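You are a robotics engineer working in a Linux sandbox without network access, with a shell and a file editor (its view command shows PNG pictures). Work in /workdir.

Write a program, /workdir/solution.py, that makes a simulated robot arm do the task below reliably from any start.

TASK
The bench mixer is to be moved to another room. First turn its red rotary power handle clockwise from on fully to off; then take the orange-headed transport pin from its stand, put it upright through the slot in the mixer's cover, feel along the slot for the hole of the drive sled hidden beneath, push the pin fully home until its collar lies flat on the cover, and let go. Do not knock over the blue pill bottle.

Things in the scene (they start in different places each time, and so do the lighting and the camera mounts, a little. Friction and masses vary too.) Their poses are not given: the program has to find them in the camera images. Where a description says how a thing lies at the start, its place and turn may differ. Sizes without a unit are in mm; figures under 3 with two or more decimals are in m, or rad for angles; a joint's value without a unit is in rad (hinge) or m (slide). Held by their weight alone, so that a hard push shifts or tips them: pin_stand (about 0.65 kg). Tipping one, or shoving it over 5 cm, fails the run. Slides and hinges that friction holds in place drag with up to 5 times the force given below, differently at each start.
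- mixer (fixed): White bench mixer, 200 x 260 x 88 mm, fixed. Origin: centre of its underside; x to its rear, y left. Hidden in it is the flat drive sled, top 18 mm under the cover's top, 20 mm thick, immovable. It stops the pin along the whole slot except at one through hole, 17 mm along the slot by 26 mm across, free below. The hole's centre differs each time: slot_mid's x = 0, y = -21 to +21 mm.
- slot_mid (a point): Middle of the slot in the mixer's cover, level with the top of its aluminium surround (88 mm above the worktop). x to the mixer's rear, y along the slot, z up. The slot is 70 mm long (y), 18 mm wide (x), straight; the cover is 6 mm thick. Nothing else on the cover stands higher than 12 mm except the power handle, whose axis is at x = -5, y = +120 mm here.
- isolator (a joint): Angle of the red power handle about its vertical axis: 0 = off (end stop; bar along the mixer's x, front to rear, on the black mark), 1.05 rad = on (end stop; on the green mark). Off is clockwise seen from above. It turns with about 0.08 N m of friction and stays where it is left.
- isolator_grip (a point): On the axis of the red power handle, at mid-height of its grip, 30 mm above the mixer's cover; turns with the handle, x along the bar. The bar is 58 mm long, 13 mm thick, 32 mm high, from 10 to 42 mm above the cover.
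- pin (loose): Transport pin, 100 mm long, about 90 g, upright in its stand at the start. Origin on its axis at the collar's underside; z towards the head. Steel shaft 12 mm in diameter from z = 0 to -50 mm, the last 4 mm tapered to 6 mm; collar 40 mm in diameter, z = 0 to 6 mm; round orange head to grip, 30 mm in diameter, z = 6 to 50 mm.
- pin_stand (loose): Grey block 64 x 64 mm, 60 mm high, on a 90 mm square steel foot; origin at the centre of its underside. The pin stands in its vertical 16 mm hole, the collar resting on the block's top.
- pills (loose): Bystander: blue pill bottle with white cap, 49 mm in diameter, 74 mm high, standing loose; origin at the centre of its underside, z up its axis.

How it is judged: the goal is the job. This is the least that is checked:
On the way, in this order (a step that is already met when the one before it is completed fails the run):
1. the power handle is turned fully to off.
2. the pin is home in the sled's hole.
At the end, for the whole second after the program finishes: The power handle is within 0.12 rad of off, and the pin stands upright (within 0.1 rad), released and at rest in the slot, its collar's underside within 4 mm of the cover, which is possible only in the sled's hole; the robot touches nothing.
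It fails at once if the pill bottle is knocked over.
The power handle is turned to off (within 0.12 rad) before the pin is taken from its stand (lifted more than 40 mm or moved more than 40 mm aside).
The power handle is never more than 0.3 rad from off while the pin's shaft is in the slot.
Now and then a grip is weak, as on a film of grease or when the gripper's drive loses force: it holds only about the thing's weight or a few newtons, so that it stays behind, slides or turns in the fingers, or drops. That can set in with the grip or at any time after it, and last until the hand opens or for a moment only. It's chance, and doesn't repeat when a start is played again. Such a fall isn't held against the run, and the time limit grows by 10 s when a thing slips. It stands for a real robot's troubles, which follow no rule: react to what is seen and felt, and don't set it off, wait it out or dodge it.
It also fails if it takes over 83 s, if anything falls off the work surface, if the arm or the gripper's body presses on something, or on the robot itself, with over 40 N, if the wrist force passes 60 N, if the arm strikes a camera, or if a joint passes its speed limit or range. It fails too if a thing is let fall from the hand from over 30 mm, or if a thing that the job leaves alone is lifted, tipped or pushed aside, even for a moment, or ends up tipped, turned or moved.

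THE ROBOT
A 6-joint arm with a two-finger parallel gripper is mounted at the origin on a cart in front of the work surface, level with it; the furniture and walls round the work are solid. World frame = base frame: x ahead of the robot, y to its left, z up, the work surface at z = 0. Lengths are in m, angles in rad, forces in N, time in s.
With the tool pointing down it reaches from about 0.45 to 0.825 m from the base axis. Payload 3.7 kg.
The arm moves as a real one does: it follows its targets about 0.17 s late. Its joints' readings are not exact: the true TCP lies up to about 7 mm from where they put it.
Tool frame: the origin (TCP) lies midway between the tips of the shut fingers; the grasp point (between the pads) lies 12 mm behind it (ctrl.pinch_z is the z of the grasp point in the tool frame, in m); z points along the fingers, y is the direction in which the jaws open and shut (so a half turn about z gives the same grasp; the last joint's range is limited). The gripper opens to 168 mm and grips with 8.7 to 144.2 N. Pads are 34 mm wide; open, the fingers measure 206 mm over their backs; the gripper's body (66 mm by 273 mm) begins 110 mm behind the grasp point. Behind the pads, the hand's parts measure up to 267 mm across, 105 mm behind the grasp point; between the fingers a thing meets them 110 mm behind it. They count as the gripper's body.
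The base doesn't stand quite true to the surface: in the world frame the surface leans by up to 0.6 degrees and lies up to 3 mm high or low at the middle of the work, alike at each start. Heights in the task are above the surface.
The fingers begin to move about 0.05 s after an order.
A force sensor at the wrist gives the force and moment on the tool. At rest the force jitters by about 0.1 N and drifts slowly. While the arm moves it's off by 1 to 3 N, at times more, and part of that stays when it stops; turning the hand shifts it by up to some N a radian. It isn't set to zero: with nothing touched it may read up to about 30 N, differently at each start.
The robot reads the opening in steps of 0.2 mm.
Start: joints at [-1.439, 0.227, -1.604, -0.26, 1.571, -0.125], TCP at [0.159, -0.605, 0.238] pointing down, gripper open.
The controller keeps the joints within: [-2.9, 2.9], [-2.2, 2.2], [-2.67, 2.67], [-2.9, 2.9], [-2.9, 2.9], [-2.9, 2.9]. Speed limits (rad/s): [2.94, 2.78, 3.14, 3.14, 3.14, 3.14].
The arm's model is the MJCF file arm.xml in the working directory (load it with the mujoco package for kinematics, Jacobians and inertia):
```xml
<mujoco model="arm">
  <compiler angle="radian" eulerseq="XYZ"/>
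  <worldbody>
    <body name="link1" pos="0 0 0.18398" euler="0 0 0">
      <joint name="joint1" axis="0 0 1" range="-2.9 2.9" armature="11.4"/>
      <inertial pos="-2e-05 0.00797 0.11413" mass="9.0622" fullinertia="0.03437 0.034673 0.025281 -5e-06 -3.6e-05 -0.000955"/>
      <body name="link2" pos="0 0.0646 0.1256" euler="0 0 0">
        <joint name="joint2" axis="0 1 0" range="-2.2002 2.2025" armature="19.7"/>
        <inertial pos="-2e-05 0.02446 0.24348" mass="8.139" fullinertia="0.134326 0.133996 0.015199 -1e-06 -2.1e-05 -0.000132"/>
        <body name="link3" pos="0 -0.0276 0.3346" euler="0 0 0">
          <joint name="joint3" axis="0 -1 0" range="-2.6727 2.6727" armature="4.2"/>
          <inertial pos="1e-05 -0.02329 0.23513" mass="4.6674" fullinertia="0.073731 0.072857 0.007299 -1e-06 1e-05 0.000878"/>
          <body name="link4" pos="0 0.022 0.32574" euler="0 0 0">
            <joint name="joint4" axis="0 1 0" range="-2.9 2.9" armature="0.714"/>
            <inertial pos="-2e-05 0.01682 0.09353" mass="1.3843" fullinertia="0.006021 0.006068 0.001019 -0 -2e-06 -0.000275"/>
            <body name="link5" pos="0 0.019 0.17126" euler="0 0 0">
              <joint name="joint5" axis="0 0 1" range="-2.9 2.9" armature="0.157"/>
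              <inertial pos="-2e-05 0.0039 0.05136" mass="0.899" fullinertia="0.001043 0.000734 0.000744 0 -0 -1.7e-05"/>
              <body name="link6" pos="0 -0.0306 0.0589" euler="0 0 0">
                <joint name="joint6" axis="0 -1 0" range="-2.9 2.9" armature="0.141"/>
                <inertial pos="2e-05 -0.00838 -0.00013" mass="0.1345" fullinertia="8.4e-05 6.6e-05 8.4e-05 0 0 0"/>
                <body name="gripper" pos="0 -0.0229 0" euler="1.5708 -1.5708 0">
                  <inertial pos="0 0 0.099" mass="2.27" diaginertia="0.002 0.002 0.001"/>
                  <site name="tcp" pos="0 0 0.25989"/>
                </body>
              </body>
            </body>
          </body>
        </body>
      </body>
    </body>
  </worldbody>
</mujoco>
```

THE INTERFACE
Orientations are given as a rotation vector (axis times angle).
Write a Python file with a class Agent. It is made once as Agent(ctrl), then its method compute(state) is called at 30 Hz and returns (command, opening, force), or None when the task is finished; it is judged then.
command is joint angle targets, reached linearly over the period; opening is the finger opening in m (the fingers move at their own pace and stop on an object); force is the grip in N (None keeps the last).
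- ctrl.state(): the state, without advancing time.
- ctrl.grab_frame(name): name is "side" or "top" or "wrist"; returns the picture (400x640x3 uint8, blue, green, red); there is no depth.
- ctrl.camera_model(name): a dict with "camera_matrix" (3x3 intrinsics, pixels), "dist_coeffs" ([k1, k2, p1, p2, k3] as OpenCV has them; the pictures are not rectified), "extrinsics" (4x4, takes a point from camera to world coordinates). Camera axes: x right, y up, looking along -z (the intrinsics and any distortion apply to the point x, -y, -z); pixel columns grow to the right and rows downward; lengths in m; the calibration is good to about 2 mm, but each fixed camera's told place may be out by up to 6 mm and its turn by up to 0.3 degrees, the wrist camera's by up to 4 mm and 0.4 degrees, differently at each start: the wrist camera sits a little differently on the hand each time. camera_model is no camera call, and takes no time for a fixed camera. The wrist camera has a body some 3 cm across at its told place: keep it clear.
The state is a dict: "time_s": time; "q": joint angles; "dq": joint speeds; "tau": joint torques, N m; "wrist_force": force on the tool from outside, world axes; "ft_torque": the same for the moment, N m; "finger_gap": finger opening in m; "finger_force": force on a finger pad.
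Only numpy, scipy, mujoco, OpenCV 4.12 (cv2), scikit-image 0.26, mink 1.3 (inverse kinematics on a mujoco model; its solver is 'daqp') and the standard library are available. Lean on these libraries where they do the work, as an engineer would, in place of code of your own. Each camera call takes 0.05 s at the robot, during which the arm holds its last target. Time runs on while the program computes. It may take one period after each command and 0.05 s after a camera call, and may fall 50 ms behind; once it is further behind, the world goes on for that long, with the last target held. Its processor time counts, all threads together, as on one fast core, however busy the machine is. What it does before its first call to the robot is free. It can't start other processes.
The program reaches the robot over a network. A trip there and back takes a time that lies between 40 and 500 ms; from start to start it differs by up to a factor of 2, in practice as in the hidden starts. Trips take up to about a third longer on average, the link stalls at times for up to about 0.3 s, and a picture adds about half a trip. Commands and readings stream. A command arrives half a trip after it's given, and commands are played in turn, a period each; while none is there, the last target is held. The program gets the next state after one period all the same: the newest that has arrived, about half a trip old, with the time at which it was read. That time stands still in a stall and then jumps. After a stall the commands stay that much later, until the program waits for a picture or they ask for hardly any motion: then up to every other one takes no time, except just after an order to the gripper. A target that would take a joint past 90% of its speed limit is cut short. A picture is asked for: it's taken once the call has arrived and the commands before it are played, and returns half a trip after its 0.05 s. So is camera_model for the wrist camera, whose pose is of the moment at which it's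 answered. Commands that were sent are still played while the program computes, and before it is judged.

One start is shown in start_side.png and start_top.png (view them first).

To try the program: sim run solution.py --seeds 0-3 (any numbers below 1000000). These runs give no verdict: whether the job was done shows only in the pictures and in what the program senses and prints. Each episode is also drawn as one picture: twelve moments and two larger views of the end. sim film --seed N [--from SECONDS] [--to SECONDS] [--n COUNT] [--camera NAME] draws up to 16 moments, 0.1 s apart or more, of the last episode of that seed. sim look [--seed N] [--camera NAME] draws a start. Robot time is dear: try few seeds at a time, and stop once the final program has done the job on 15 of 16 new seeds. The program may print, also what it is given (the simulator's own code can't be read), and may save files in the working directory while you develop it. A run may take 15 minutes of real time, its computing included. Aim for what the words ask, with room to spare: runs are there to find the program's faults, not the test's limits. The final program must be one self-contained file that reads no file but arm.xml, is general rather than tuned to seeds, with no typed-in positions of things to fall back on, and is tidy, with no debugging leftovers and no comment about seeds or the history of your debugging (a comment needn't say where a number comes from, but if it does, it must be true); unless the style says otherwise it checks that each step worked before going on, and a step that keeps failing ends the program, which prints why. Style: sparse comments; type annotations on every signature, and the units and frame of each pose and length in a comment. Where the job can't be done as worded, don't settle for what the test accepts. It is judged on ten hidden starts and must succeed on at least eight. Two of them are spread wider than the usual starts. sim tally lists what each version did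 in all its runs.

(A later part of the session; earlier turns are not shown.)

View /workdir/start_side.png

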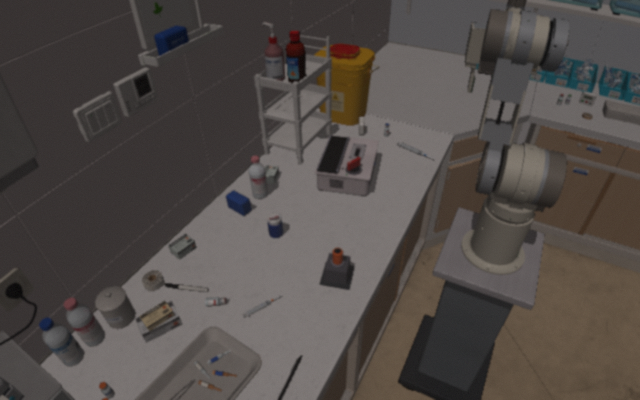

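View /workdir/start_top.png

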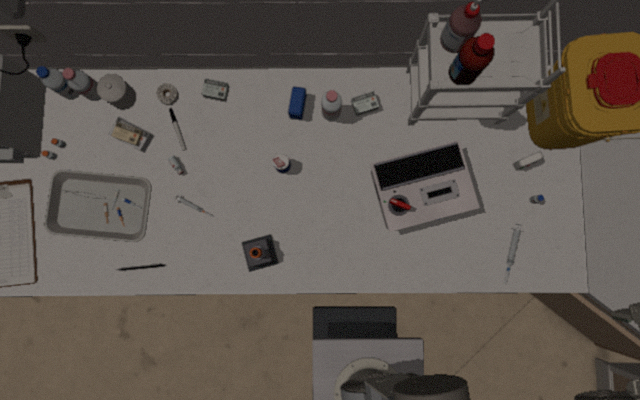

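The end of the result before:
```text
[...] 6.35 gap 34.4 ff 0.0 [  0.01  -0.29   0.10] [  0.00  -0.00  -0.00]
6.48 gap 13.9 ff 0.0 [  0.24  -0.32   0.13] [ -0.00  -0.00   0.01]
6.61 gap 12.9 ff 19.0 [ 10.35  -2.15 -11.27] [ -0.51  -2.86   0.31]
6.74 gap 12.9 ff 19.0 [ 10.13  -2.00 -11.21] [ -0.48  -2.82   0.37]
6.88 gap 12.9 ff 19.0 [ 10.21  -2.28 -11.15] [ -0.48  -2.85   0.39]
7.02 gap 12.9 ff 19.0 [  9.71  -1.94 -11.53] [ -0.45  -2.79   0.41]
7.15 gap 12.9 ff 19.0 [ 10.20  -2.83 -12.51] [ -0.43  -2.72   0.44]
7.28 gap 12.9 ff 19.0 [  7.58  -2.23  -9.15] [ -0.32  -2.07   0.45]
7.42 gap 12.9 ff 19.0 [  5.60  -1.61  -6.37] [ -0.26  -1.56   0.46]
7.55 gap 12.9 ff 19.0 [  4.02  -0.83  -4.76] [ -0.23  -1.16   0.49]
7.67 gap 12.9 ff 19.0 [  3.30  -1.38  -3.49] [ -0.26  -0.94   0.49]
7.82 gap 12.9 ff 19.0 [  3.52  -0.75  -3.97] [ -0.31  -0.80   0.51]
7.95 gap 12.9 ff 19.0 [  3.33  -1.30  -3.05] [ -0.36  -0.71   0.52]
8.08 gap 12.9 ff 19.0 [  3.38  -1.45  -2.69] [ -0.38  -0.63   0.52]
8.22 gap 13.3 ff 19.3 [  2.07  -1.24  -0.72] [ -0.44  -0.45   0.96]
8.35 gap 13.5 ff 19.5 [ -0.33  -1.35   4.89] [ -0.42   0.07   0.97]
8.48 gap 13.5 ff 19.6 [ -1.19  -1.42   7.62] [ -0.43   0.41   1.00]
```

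```bash
cd /workdir; sim run solution.py --seeds 300-307 | grep -v -e drawn -e printed: | sed 's/(forces.*limit)//'
```

```text
seed 300: ran (33.98 s, 0.19 s of it while the program computed)
  peaks : {'wrist_N': 12.4, 'joint_speed': 0.57}
      9.9 s  the handle is off, seen at 0.00 rad
     32.7 s  the pin's collar is at [-0.3 13.  -0.3] mm in the slot's frame
     32.7 s  done: the handle is off and the pin is home
seed 301: ran (33.51 s, 0.17 s of it while the program computed)
  peaks : {'wrist_N': 12.98, 'joint_speed': 0.57}
      9.9 s  the handle is off, seen at 0.00 rad
     32.2 s  the pin's collar is at [-0.3  8.6 -0. ] mm in the slot's frame
     32.2 s  done: the handle is off and the pin is home
seed 302: ran (34.83 s, 0.13 s of it while the program computed)
  peaks : {'wrist_N': 15.94, 'joint_speed': 0.57}
     10.2 s  the handle is off, seen at 0.01 rad
     31.1 s  place_pin: the released pin is not home
     33.5 s  the pin's collar is at [ 0.3 -9.5  1.1] mm in the slot's frame
     33.5 s  done: the handle is off and the pin is home
seed 303: ran (28.85 s, 0.18 s of it while the program computed)
  peaks : {'wrist_N': 9.19, 'joint_speed': 0.57}
      9.7 s  the handle is off, seen at 0.01 rad
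     27.5 s  the pin's collar is at [ -0.9 -17.8  -2.4] mm in the slot's frame
     27.5 s  done: the handle is off and the pin is home
seed 304: ran (33.52 s, 0.18 s of it while the program computed)
  peaks : {'wrist_N': 15.05, 'joint_speed': 0.57}
     10.1 s  the handle is off, seen at 0.00 rad
     32.2 s  the pin's collar is at [-0.9 11.3 -0.9] mm in the slot's frame
     32.2 s  done: the handle is off and the pin is home
seed 305: ran (36.87 s, 0.19 s of it while the program computed)
  peaks : {'wrist_N': 13.33, 'joint_speed': 0.57}
     10.1 s  the handle is off, seen at 0.00 rad
     33.0 s  place_pin: the released pin is not home
     35.5 s  the pin's collar is at [-0.2  4.6  0.5] mm in the slot's frame
     35.5 s  done: the handle is off and the pin is home
seed 306: ran (33.3 s, 0.18 s of it while the program computed)
  peaks : {'wrist_N': 11.75, 'joint_speed': 0.57}
      9.8 s  the handle is off, seen at 0.00 rad
     32.0 s  the pin's collar is at [-0.5 13.7 -0.9] mm in the slot's frame
     32.0 s  done: the handle is off and the pin is home
seed 307: ran (30.68 s, 0.2 s of it while the program computed)
  peaks : {'wrist_N': 10.24, 'joint_speed': 0.57}
      9.9 s  the handle is off, seen at 0.01 rad
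     29.4 s  the pin's collar is at [ -0.4 -17.1  -2.8] mm in the slot's frame
     29.4 s  done: the handle is off and the pin is home
8 run
```

```bash
cd /workdir; sim run solution.py --seeds 308-315 | grep -v -e drawn -e printed: | sed 's/(forces.*limit)//'; python - <<'E'
import cv2,numpy as np,glob
t=[]
for s in range(300,316):
    im=cv2.imread(glob.glob(f'pics/film_*_{s}.png')[0])[675:]
    x=np.hstack([im[90:290,60:460],cv2.resize(im[60:340,740:1160],(300,200))]);cv2.putText(x,str(s),(3,18),0,.6,(0,0,255),2);t.append(x)
cv2.imwrite('dev/m.png',np.vstack([np.hstack(t[i:i+2]) for i in range(0,16,2)]))
E
sim tally | tail -8
```

View /workdir/dev/m.png

```text
seed 308: ran (29.95 s, 0.17 s of it while the program computed)
  peaks : {'wrist_N': 11.38, 'joint_speed': 0.57}
      9.9 s  the handle is off, seen at 0.00 rad
     28.6 s  the pin's collar is at [ -0.2 -18.   -0.6] mm in the slot's frame
     28.6 s  done: the handle is off and the pin is home
seed 309: ran (33.45 s, 0.19 s of it while the program computed)
  peaks : {'wrist_N': 30.49, 'joint_speed': 0.57}
      9.8 s  the handle is off, seen at 0.01 rad
     32.1 s  the pin's collar is at [-0.6  4.4  0.2] mm in the slot's frame
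     32.1 s  done: the handle is off and the pin is home
seed 310: ran (36.89 s, 0.21 s of it while the program computed)
  peaks : {'wrist_N': 11.85, 'joint_speed': 0.57}
     10.0 s  the handle is off, seen at 0.01 rad
     16.5 s  place_pin: the grip gave way as the pin was lifted
     35.6 s  the pin's collar is at [ -0.8 -11.1  -3. ] mm in the slot's frame
     35.6 s  done: the handle is off and the pin is home
seed 311: ran (39.37 s, 0.22 s of it while the program computed)
  peaks : {'wrist_N': 12.78, 'joint_speed': 0.57}
      9.9 s  the handle is off, seen at 0.01 rad
     16.4 s  place_pin: the grip gave way as the pin was lifted
     38.0 s  the pin's collar is at [-0.2 11.5 -2.1] mm in the slot's frame
     38.0 s  done: the handle is off and the pin is home
seed 312: ran (30.12 s, 0.18 s of it while the program computed)
  peaks : {'wrist_N': 11.4, 'joint_speed': 0.57}
     10.0 s  the handle is off, seen at 0.00 rad
     28.8 s  the pin's collar is at [ -0.2 -11.8  -0.2] mm in the slot's frame
     28.8 s  done: the handle is off and the pin is home
seed 313: ran (32.07 s, 0.21 s of it while the program computed)
  peaks : {'wrist_N': 11.64, 'joint_speed': 0.57}
     10.0 s  the handle is off, seen at 0.00 rad
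     30.7 s  the pin's collar is at [-0.4 -8.5 -1.4] mm in the slot's frame
     30.7 s  done: the handle is off and the pin is home
seed 314: ran (30.8 s, 0.22 s of it while the program computed)
  peaks : {'wrist_N': 12.57, 'joint_speed': 0.57}
     10.3 s  the handle is off, seen at 0.00 rad
     29.5 s  the pin's collar is at [-0.9 -9.7  1.7] mm in the slot's frame
     29.5 s  done: the handle is off and the pin is home
seed 315: ran (33.22 s, 0.17 s of it while the program computed)
  peaks : {'wrist_N': 11.7, 'joint_speed': 0.57}
     10.2 s  the handle is off, seen at 0.00 rad
     31.9 s  the pin's collar is at [0.3 7.8 1. ] mm in the slot's frame
     31.9 s  done: the handle is off and the pin is home
8 run
version 17, dev/run.py: 1 runs, on seeds 106; peak wrist force 16 N, highest fall 0 mm, largest shift of a thing to be left alone 1 mm
version 18, dev/run.py: 1 runs, on seeds 16; peak wrist force 34 N, highest fall 0 mm, largest shift of a thing to be left alone 1 mm
version 19, dev/run.py: 1 runs, on seeds 17; peak wrist force 30 N, highest fall 0 mm, largest shift of a thing to be left alone 0 mm
version 20, dev/run.py: 1 runs, on seeds 3; peak wrist force 10 N, highest fall 100 mm, largest shift of a thing to be left alone 0 mm
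version 21, solution.py: 8 runs, on seeds 200-207; peak wrist force 34 N, highest fall 0 mm, largest shift of a thing to be left alone 1 mm
version 22, dev/run.py: 1 runs, on seeds 201; peak wrist force 28 N, highest fall 0 mm, largest shift of a thing to be left alone 0 mm
version 23, dev/run.py: 2 runs, on seeds 9,201; peak wrist force 20 N, highest fall 0 mm, largest shift of a thing to be left alone 0 mm
version 24, solution.py as it stands: 16 runs, on seeds 300-315; peak wrist force 30 N, highest fall 0 mm, largest shift of a thing to be left alone 2 mm
```

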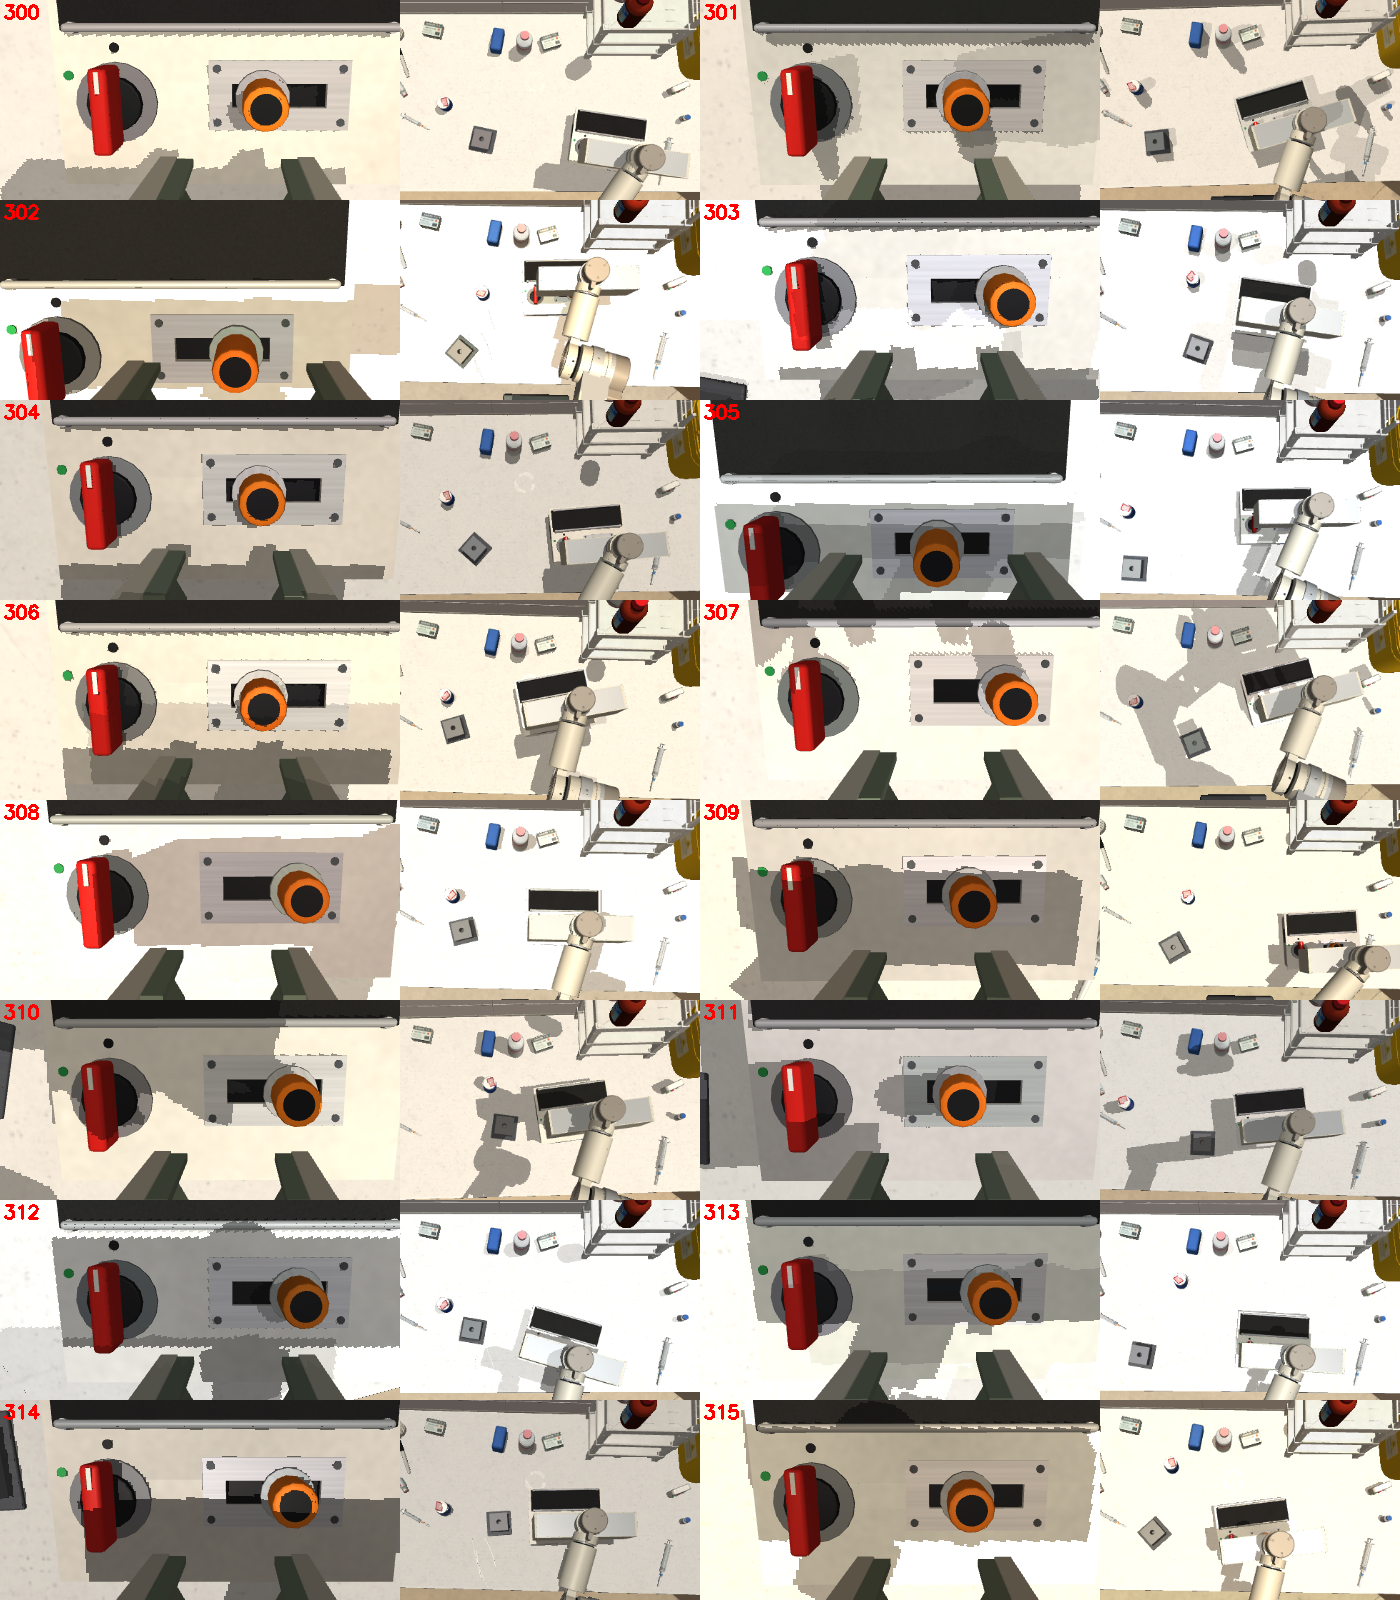

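```bash
cd /workdir; sim tally; grep -nE "dbg|seed|print\(" solution.py; python - <<'E'
import ast
t=ast.parse(open('/workdir/solution.py').read())
print([f.name for f in ast.walk(t) if isinstance(f,ast.FunctionDef) and (f.returns is None or any(a.annotation is None and a.arg!='self' for a in f.args.args))])
import re;s=open('/workdir/solution.py').read()
print([n for n in set(re.findall(r'^([A-Z_]+) =',s,re.M))|set(re.findall(r'def (\w+)',s)) if len(re.findall(r'\b'+n+r'\b',s))<2])
E
sed -n 1,85p solution.py
```

```text
versions 1-12: 19 runs
version 13, dev/run_inslot.py: 1 runs, on seeds 14; peak wrist force 13 N, highest fall 1 mm, largest shift of a thing to be left alone 1 mm
version 14, dev/run_stand.py: 1 runs, on seeds 15; peak wrist force 12 N, highest fall 0 mm, largest shift of a thing to be left alone 0 mm
version 15, solution.py: 8 runs, on seeds 100-107; peak wrist force 16 N, highest fall 0 mm, largest shift of a thing to be left alone 1 mm
version 16, dev/run.py: 2 runs, on seeds 103,106; peak wrist force 46 N, highest fall 0 mm, largest shift of a thing to be left alone 1 mm
version 17, dev/run.py: 1 runs, on seeds 106; peak wrist force 16 N, highest fall 0 mm, largest shift of a thing to be left alone 1 mm
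version 18, dev/run.py: 1 runs, on seeds 16; peak wrist force 34 N, highest fall 0 mm, largest shift of a thing to be left alone 1 mm
version 19, dev/run.py: 1 runs, on seeds 17; peak wrist force 30 N, highest fall 0 mm, largest shift of a thing to be left alone 0 mm
version 20, dev/run.py: 1 runs, on seeds 3; peak wrist force 10 N, highest fall 100 mm, largest shift of a thing to be left alone 0 mm
version 21, solution.py: 8 runs, on seeds 200-207; peak wrist force 34 N, highest fall 0 mm, largest shift of a thing to be left alone 1 mm
version 22, dev/run.py: 1 runs, on seeds 201; peak wrist force 28 N, highest fall 0 mm, largest shift of a thing to be left alone 0 mm
version 23, dev/run.py: 2 runs, on seeds 9,201; peak wrist force 20 N, highest fall 0 mm, largest shift of a thing to be left alone 0 mm
version 24, solution.py as it stands: 16 runs, on seeds 300-315; peak wrist force 30 N, highest fall 0 mm, largest shift of a thing to be left alone 2 mm
669:        print(f"{self.arm.state['time_s']:5.1f} s  {message}")
[]
['compute']
"""Switch the bench mixer off, then seat its transport pin in the hidden drive sled.

Units are m, rad, N and s. Poses (4x4 matrices), points and heights are in the world frame unless
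a comment names another frame or they are multiplied onto one. The mixer's frame is slot_mid; the
pin's has its origin under the collar and z towards the head.
"""
from collections.abc import Callable, Generator
from dataclasses import dataclass, replace
from typing import Any

import cv2
import mink
import mujoco
import numpy as np
from scipy import ndimage
from scipy.optimize import least_squares
from scipy.spatial.transform import Rotation
from skimage.measure import find_contours

Array = np.ndarray
type Outline = tuple[Array, Array | None]  # support of a patch and of the hole in it, pixels
type Steps[T] = Generator[None, None, T]  # yields once per control period

DT = 1 / 30
UP = np.array([0.0, 0.0, 1.0])
JOINT_SPEED = np.array([2.94, 2.78, 3.14, 3.14, 3.14, 3.14])  # rad/s
FULL_OPENING = 0.168  # m
BODY_EDGE = (0.033, 0.0, -0.132)  # m, tool frame: where the gripper's body cuts off the wrist camera's view
SWEEP_RADIUS = 0.80  # m from the base axis: a tilted hand is kept inside it

# Mixer: m, in its frame, but for COVER_HEIGHT, which is above the worktop.
COVER_HEIGHT = 0.088
COVER_THICKNESS = 0.006
SLOT_HALF = np.array([0.009, 0.035])
SLED_DEPTH = 0.018
HOLE_RANGE = 0.021
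HANDLE_AXIS = np.array([-0.005, 0.120, 0.0])
HANDLE_GRIP = np.array([-0.005, 0.120, 0.018])  # where the fingertips go
HANDLE_TOP = 0.042
HANDLE_WIDTH = 0.013
FINAL_VIEW = (-0.035, 0.03, 0.09)  # from here the fingers hide neither pin nor handle
MIXER_FOOTPRINT = np.array([(-0.070, -0.098), (0.131, 0.165)])
RAIL_FRONT = 0.040
RAIL_TOP = 0.012
HANDLE_ON = 1.05  # rad
# Dark discs on the cover as x, y, z, radius: four screws, two marks, the dial and its hub.
COVER_DISCS = [(x, y, 0.0005, 0.003) for x in (-0.02, 0.02) for y in (-0.046, 0.046)] + [
    (0.035, 0.120, 0.0, 0.0035), (0.0149, 0.1547, 0.0, 0.0035),
    (-0.005, 0.120, 0.001, 0.030), (-0.005, 0.120, 0.007, 0.020)]

# Pin: m, in its frame, but for STAND_HEIGHT, which is above the worktop.
TIP = np.array([0.0, 0.0, -0.050])
HEAD_MID = np.array([0.0, 0.0, 0.028])
PIN_GRIP = np.array([0.0, 0.0, 0.012])  # where the fingertips go when it stands
PIN_LENGTH = 0.100
HEAD_WIDTH = 0.030
COLLAR_RADIUS = 0.020
COLLAR_TOP = 0.006
HEAD_RINGS = [(0.01455, 0.0085), (0.01455, 0.0472), (0.0125, 0.0497)]  # radius and z of its outline
CAP_RING = (0.00987, 0.0502)  # radius and z of the black cap
LYING_TILT = 1.68  # rad, when it rests on its collar and head
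LYING_HEIGHT = 0.017  # of HEAD_MID then
STAND_HEIGHT = 0.060

BOTTLE_RADIUS = 0.033  # m, with a margin
BOTTLE_HEIGHT = 0.095  # m, with a margin

HANDLE_FORCE = 19.0  # N
PIN_FORCE = 60.0  # N
FEEL_FORCE = 6.0  # N
PUSH_FORCE = 10.0  # N
SLIDE_SPEED = 0.009  # m/s
PIN_OPENING = 0.048  # m
OFF_TOLERANCE = 0.055  # rad

RED = (-0.2, 0.16)  # ranges of (G - B) / (R - B)
ORANGE = (0.17, 0.66)
BLUE = (0.0, 0.7)  # with red and blue swapped


class Failure(Exception):
    """A step did not work; the message says why."""


# ---------------------------------------------------------------- geometry
```

```bash
cd /workdir; cat > dev/idle.py <<'E'
class Agent:
    def __init__(s,c): s.q=c.state()['q']
    def compute(s,st): return None if st['time_s']>31 else (s.q,.168,None)
E
sim run dev/idle.py --seeds 106 | head -2; sim tally | tail -2
```

```text
seed 106: ran (32.42 s)
  peaks (forces smoothed over 0.04 s; joint_speed as a share of its limit): {'wrist_N': 0.03, 'joint_speed': 0.0}
version 24, solution.py as it stands: 16 runs, on seeds 300-315; peak wrist force 30 N, highest fall 0 mm, largest shift of a thing to be left alone 2 mm
version 25, dev/idle.py: 1 runs, on seeds 106; peak wrist force 0 N, highest fall 0 mm, largest shift of a thing to be left alone 0 mm
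```

```bash
cd /workdir; for s in $(seq 300 315); do sim film --seed $s --from 1 --to 28 --n 2 --camera top; done > dev/o.txt; python - <<'E'
import cv2,numpy as np
t=[]
for l in open('/workdir/dev/o.txt'):
    im=cv2.imread(l.split()[-1]);h,w=im.shape[:2]
    if not t: print(im.shape)
    t.append(im)
cv2.imwrite('/workdir/dev/m.png',t[0])
E
```

View /workdir/dev/m.png

```text
(450, 1200, 3)
```

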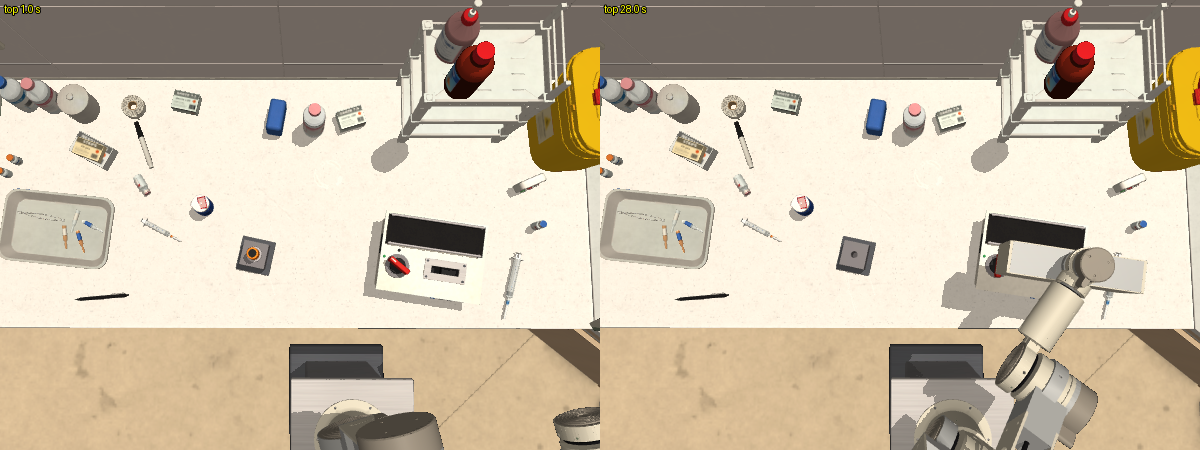

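```bash
cd /workdir; python - <<'E'
import cv2,numpy as np
t=[]
for l in open('/workdir/dev/o.txt'):
    im=cv2.imread(l.split()[-1]).astype(int);d=np.abs(im[:,:600]-im[:,600:]).max(2)>25
    o=(im[:,:600]*.6).astype(np.uint8);o[d]=(255,0,255);t.append(o[130:330,110:330])
cv2.imwrite('/workdir/dev/m.png',cv2.resize(np.vstack([np.hstack(t[i:i+4]) for i in range(0,16,4)]),None,fx=1.7,fy=1.7,interpolation=cv2.INTER_NEAREST))
E
```

View /workdir/dev/m.png

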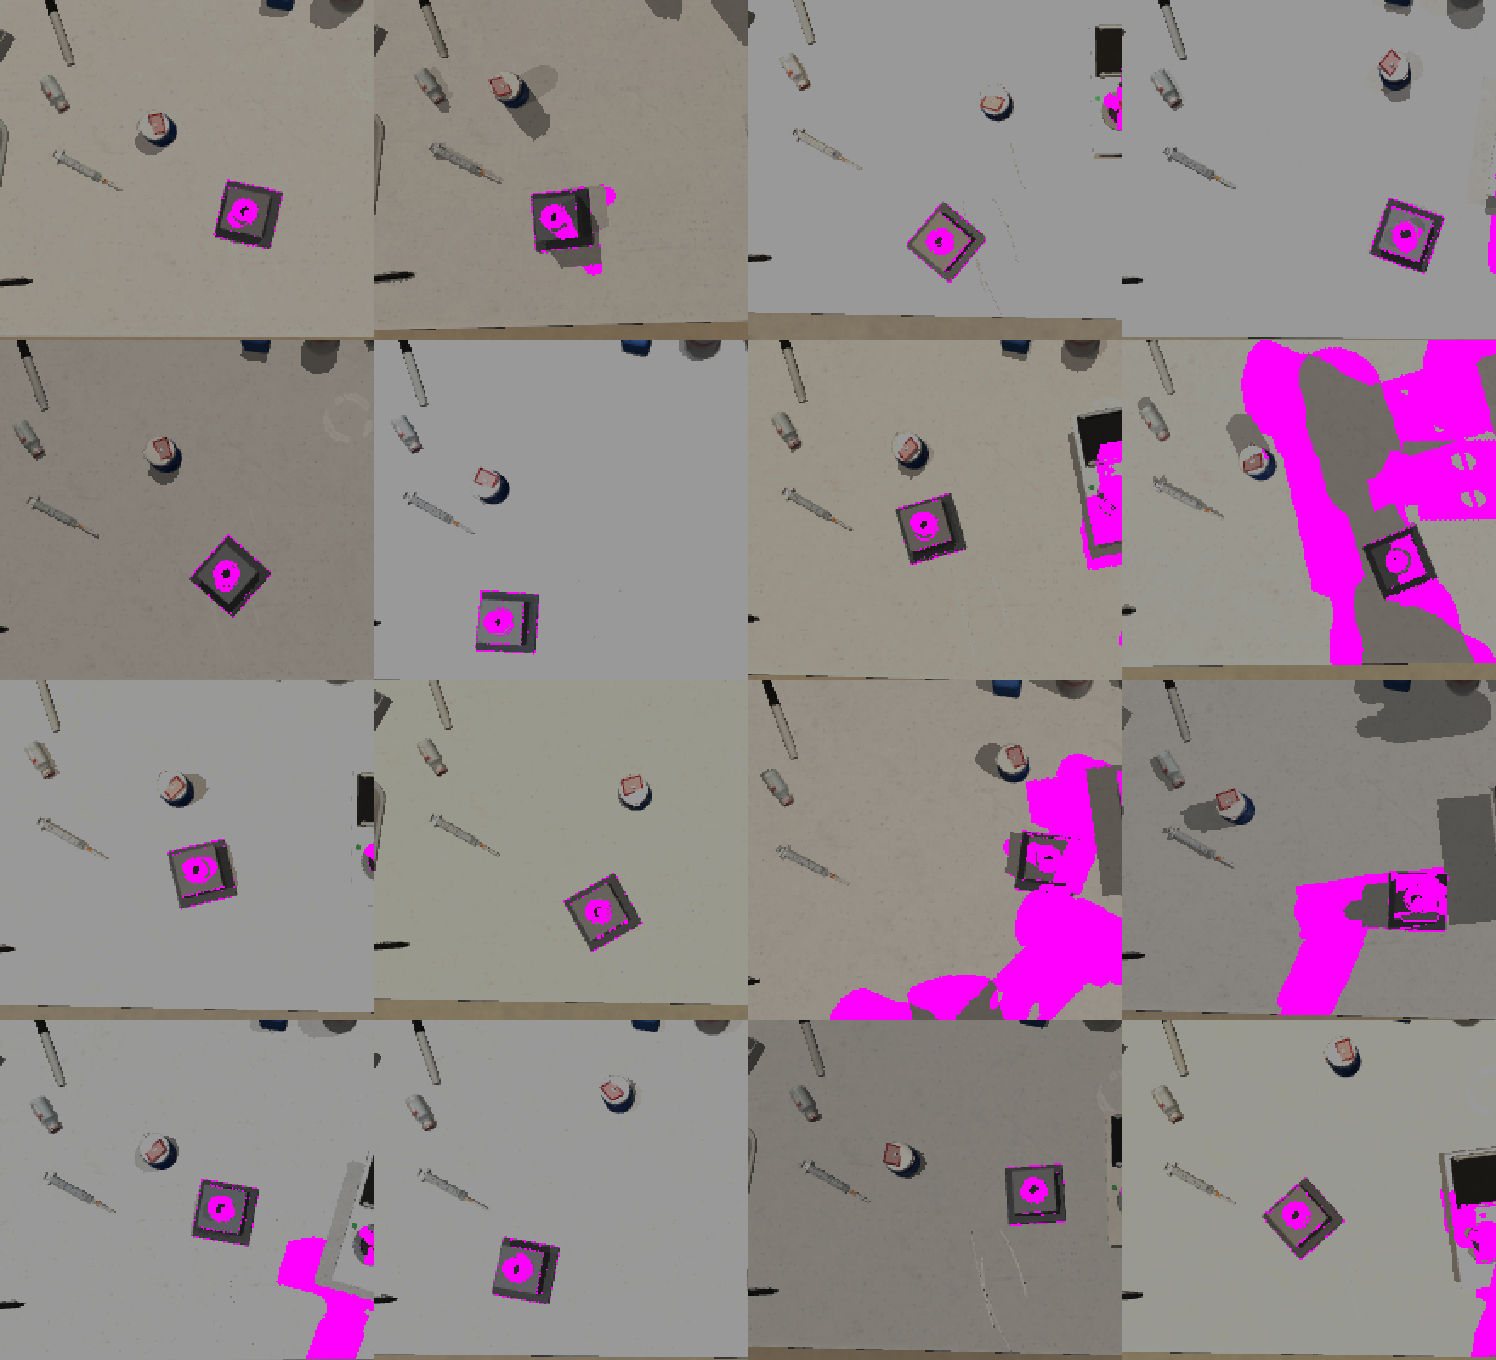

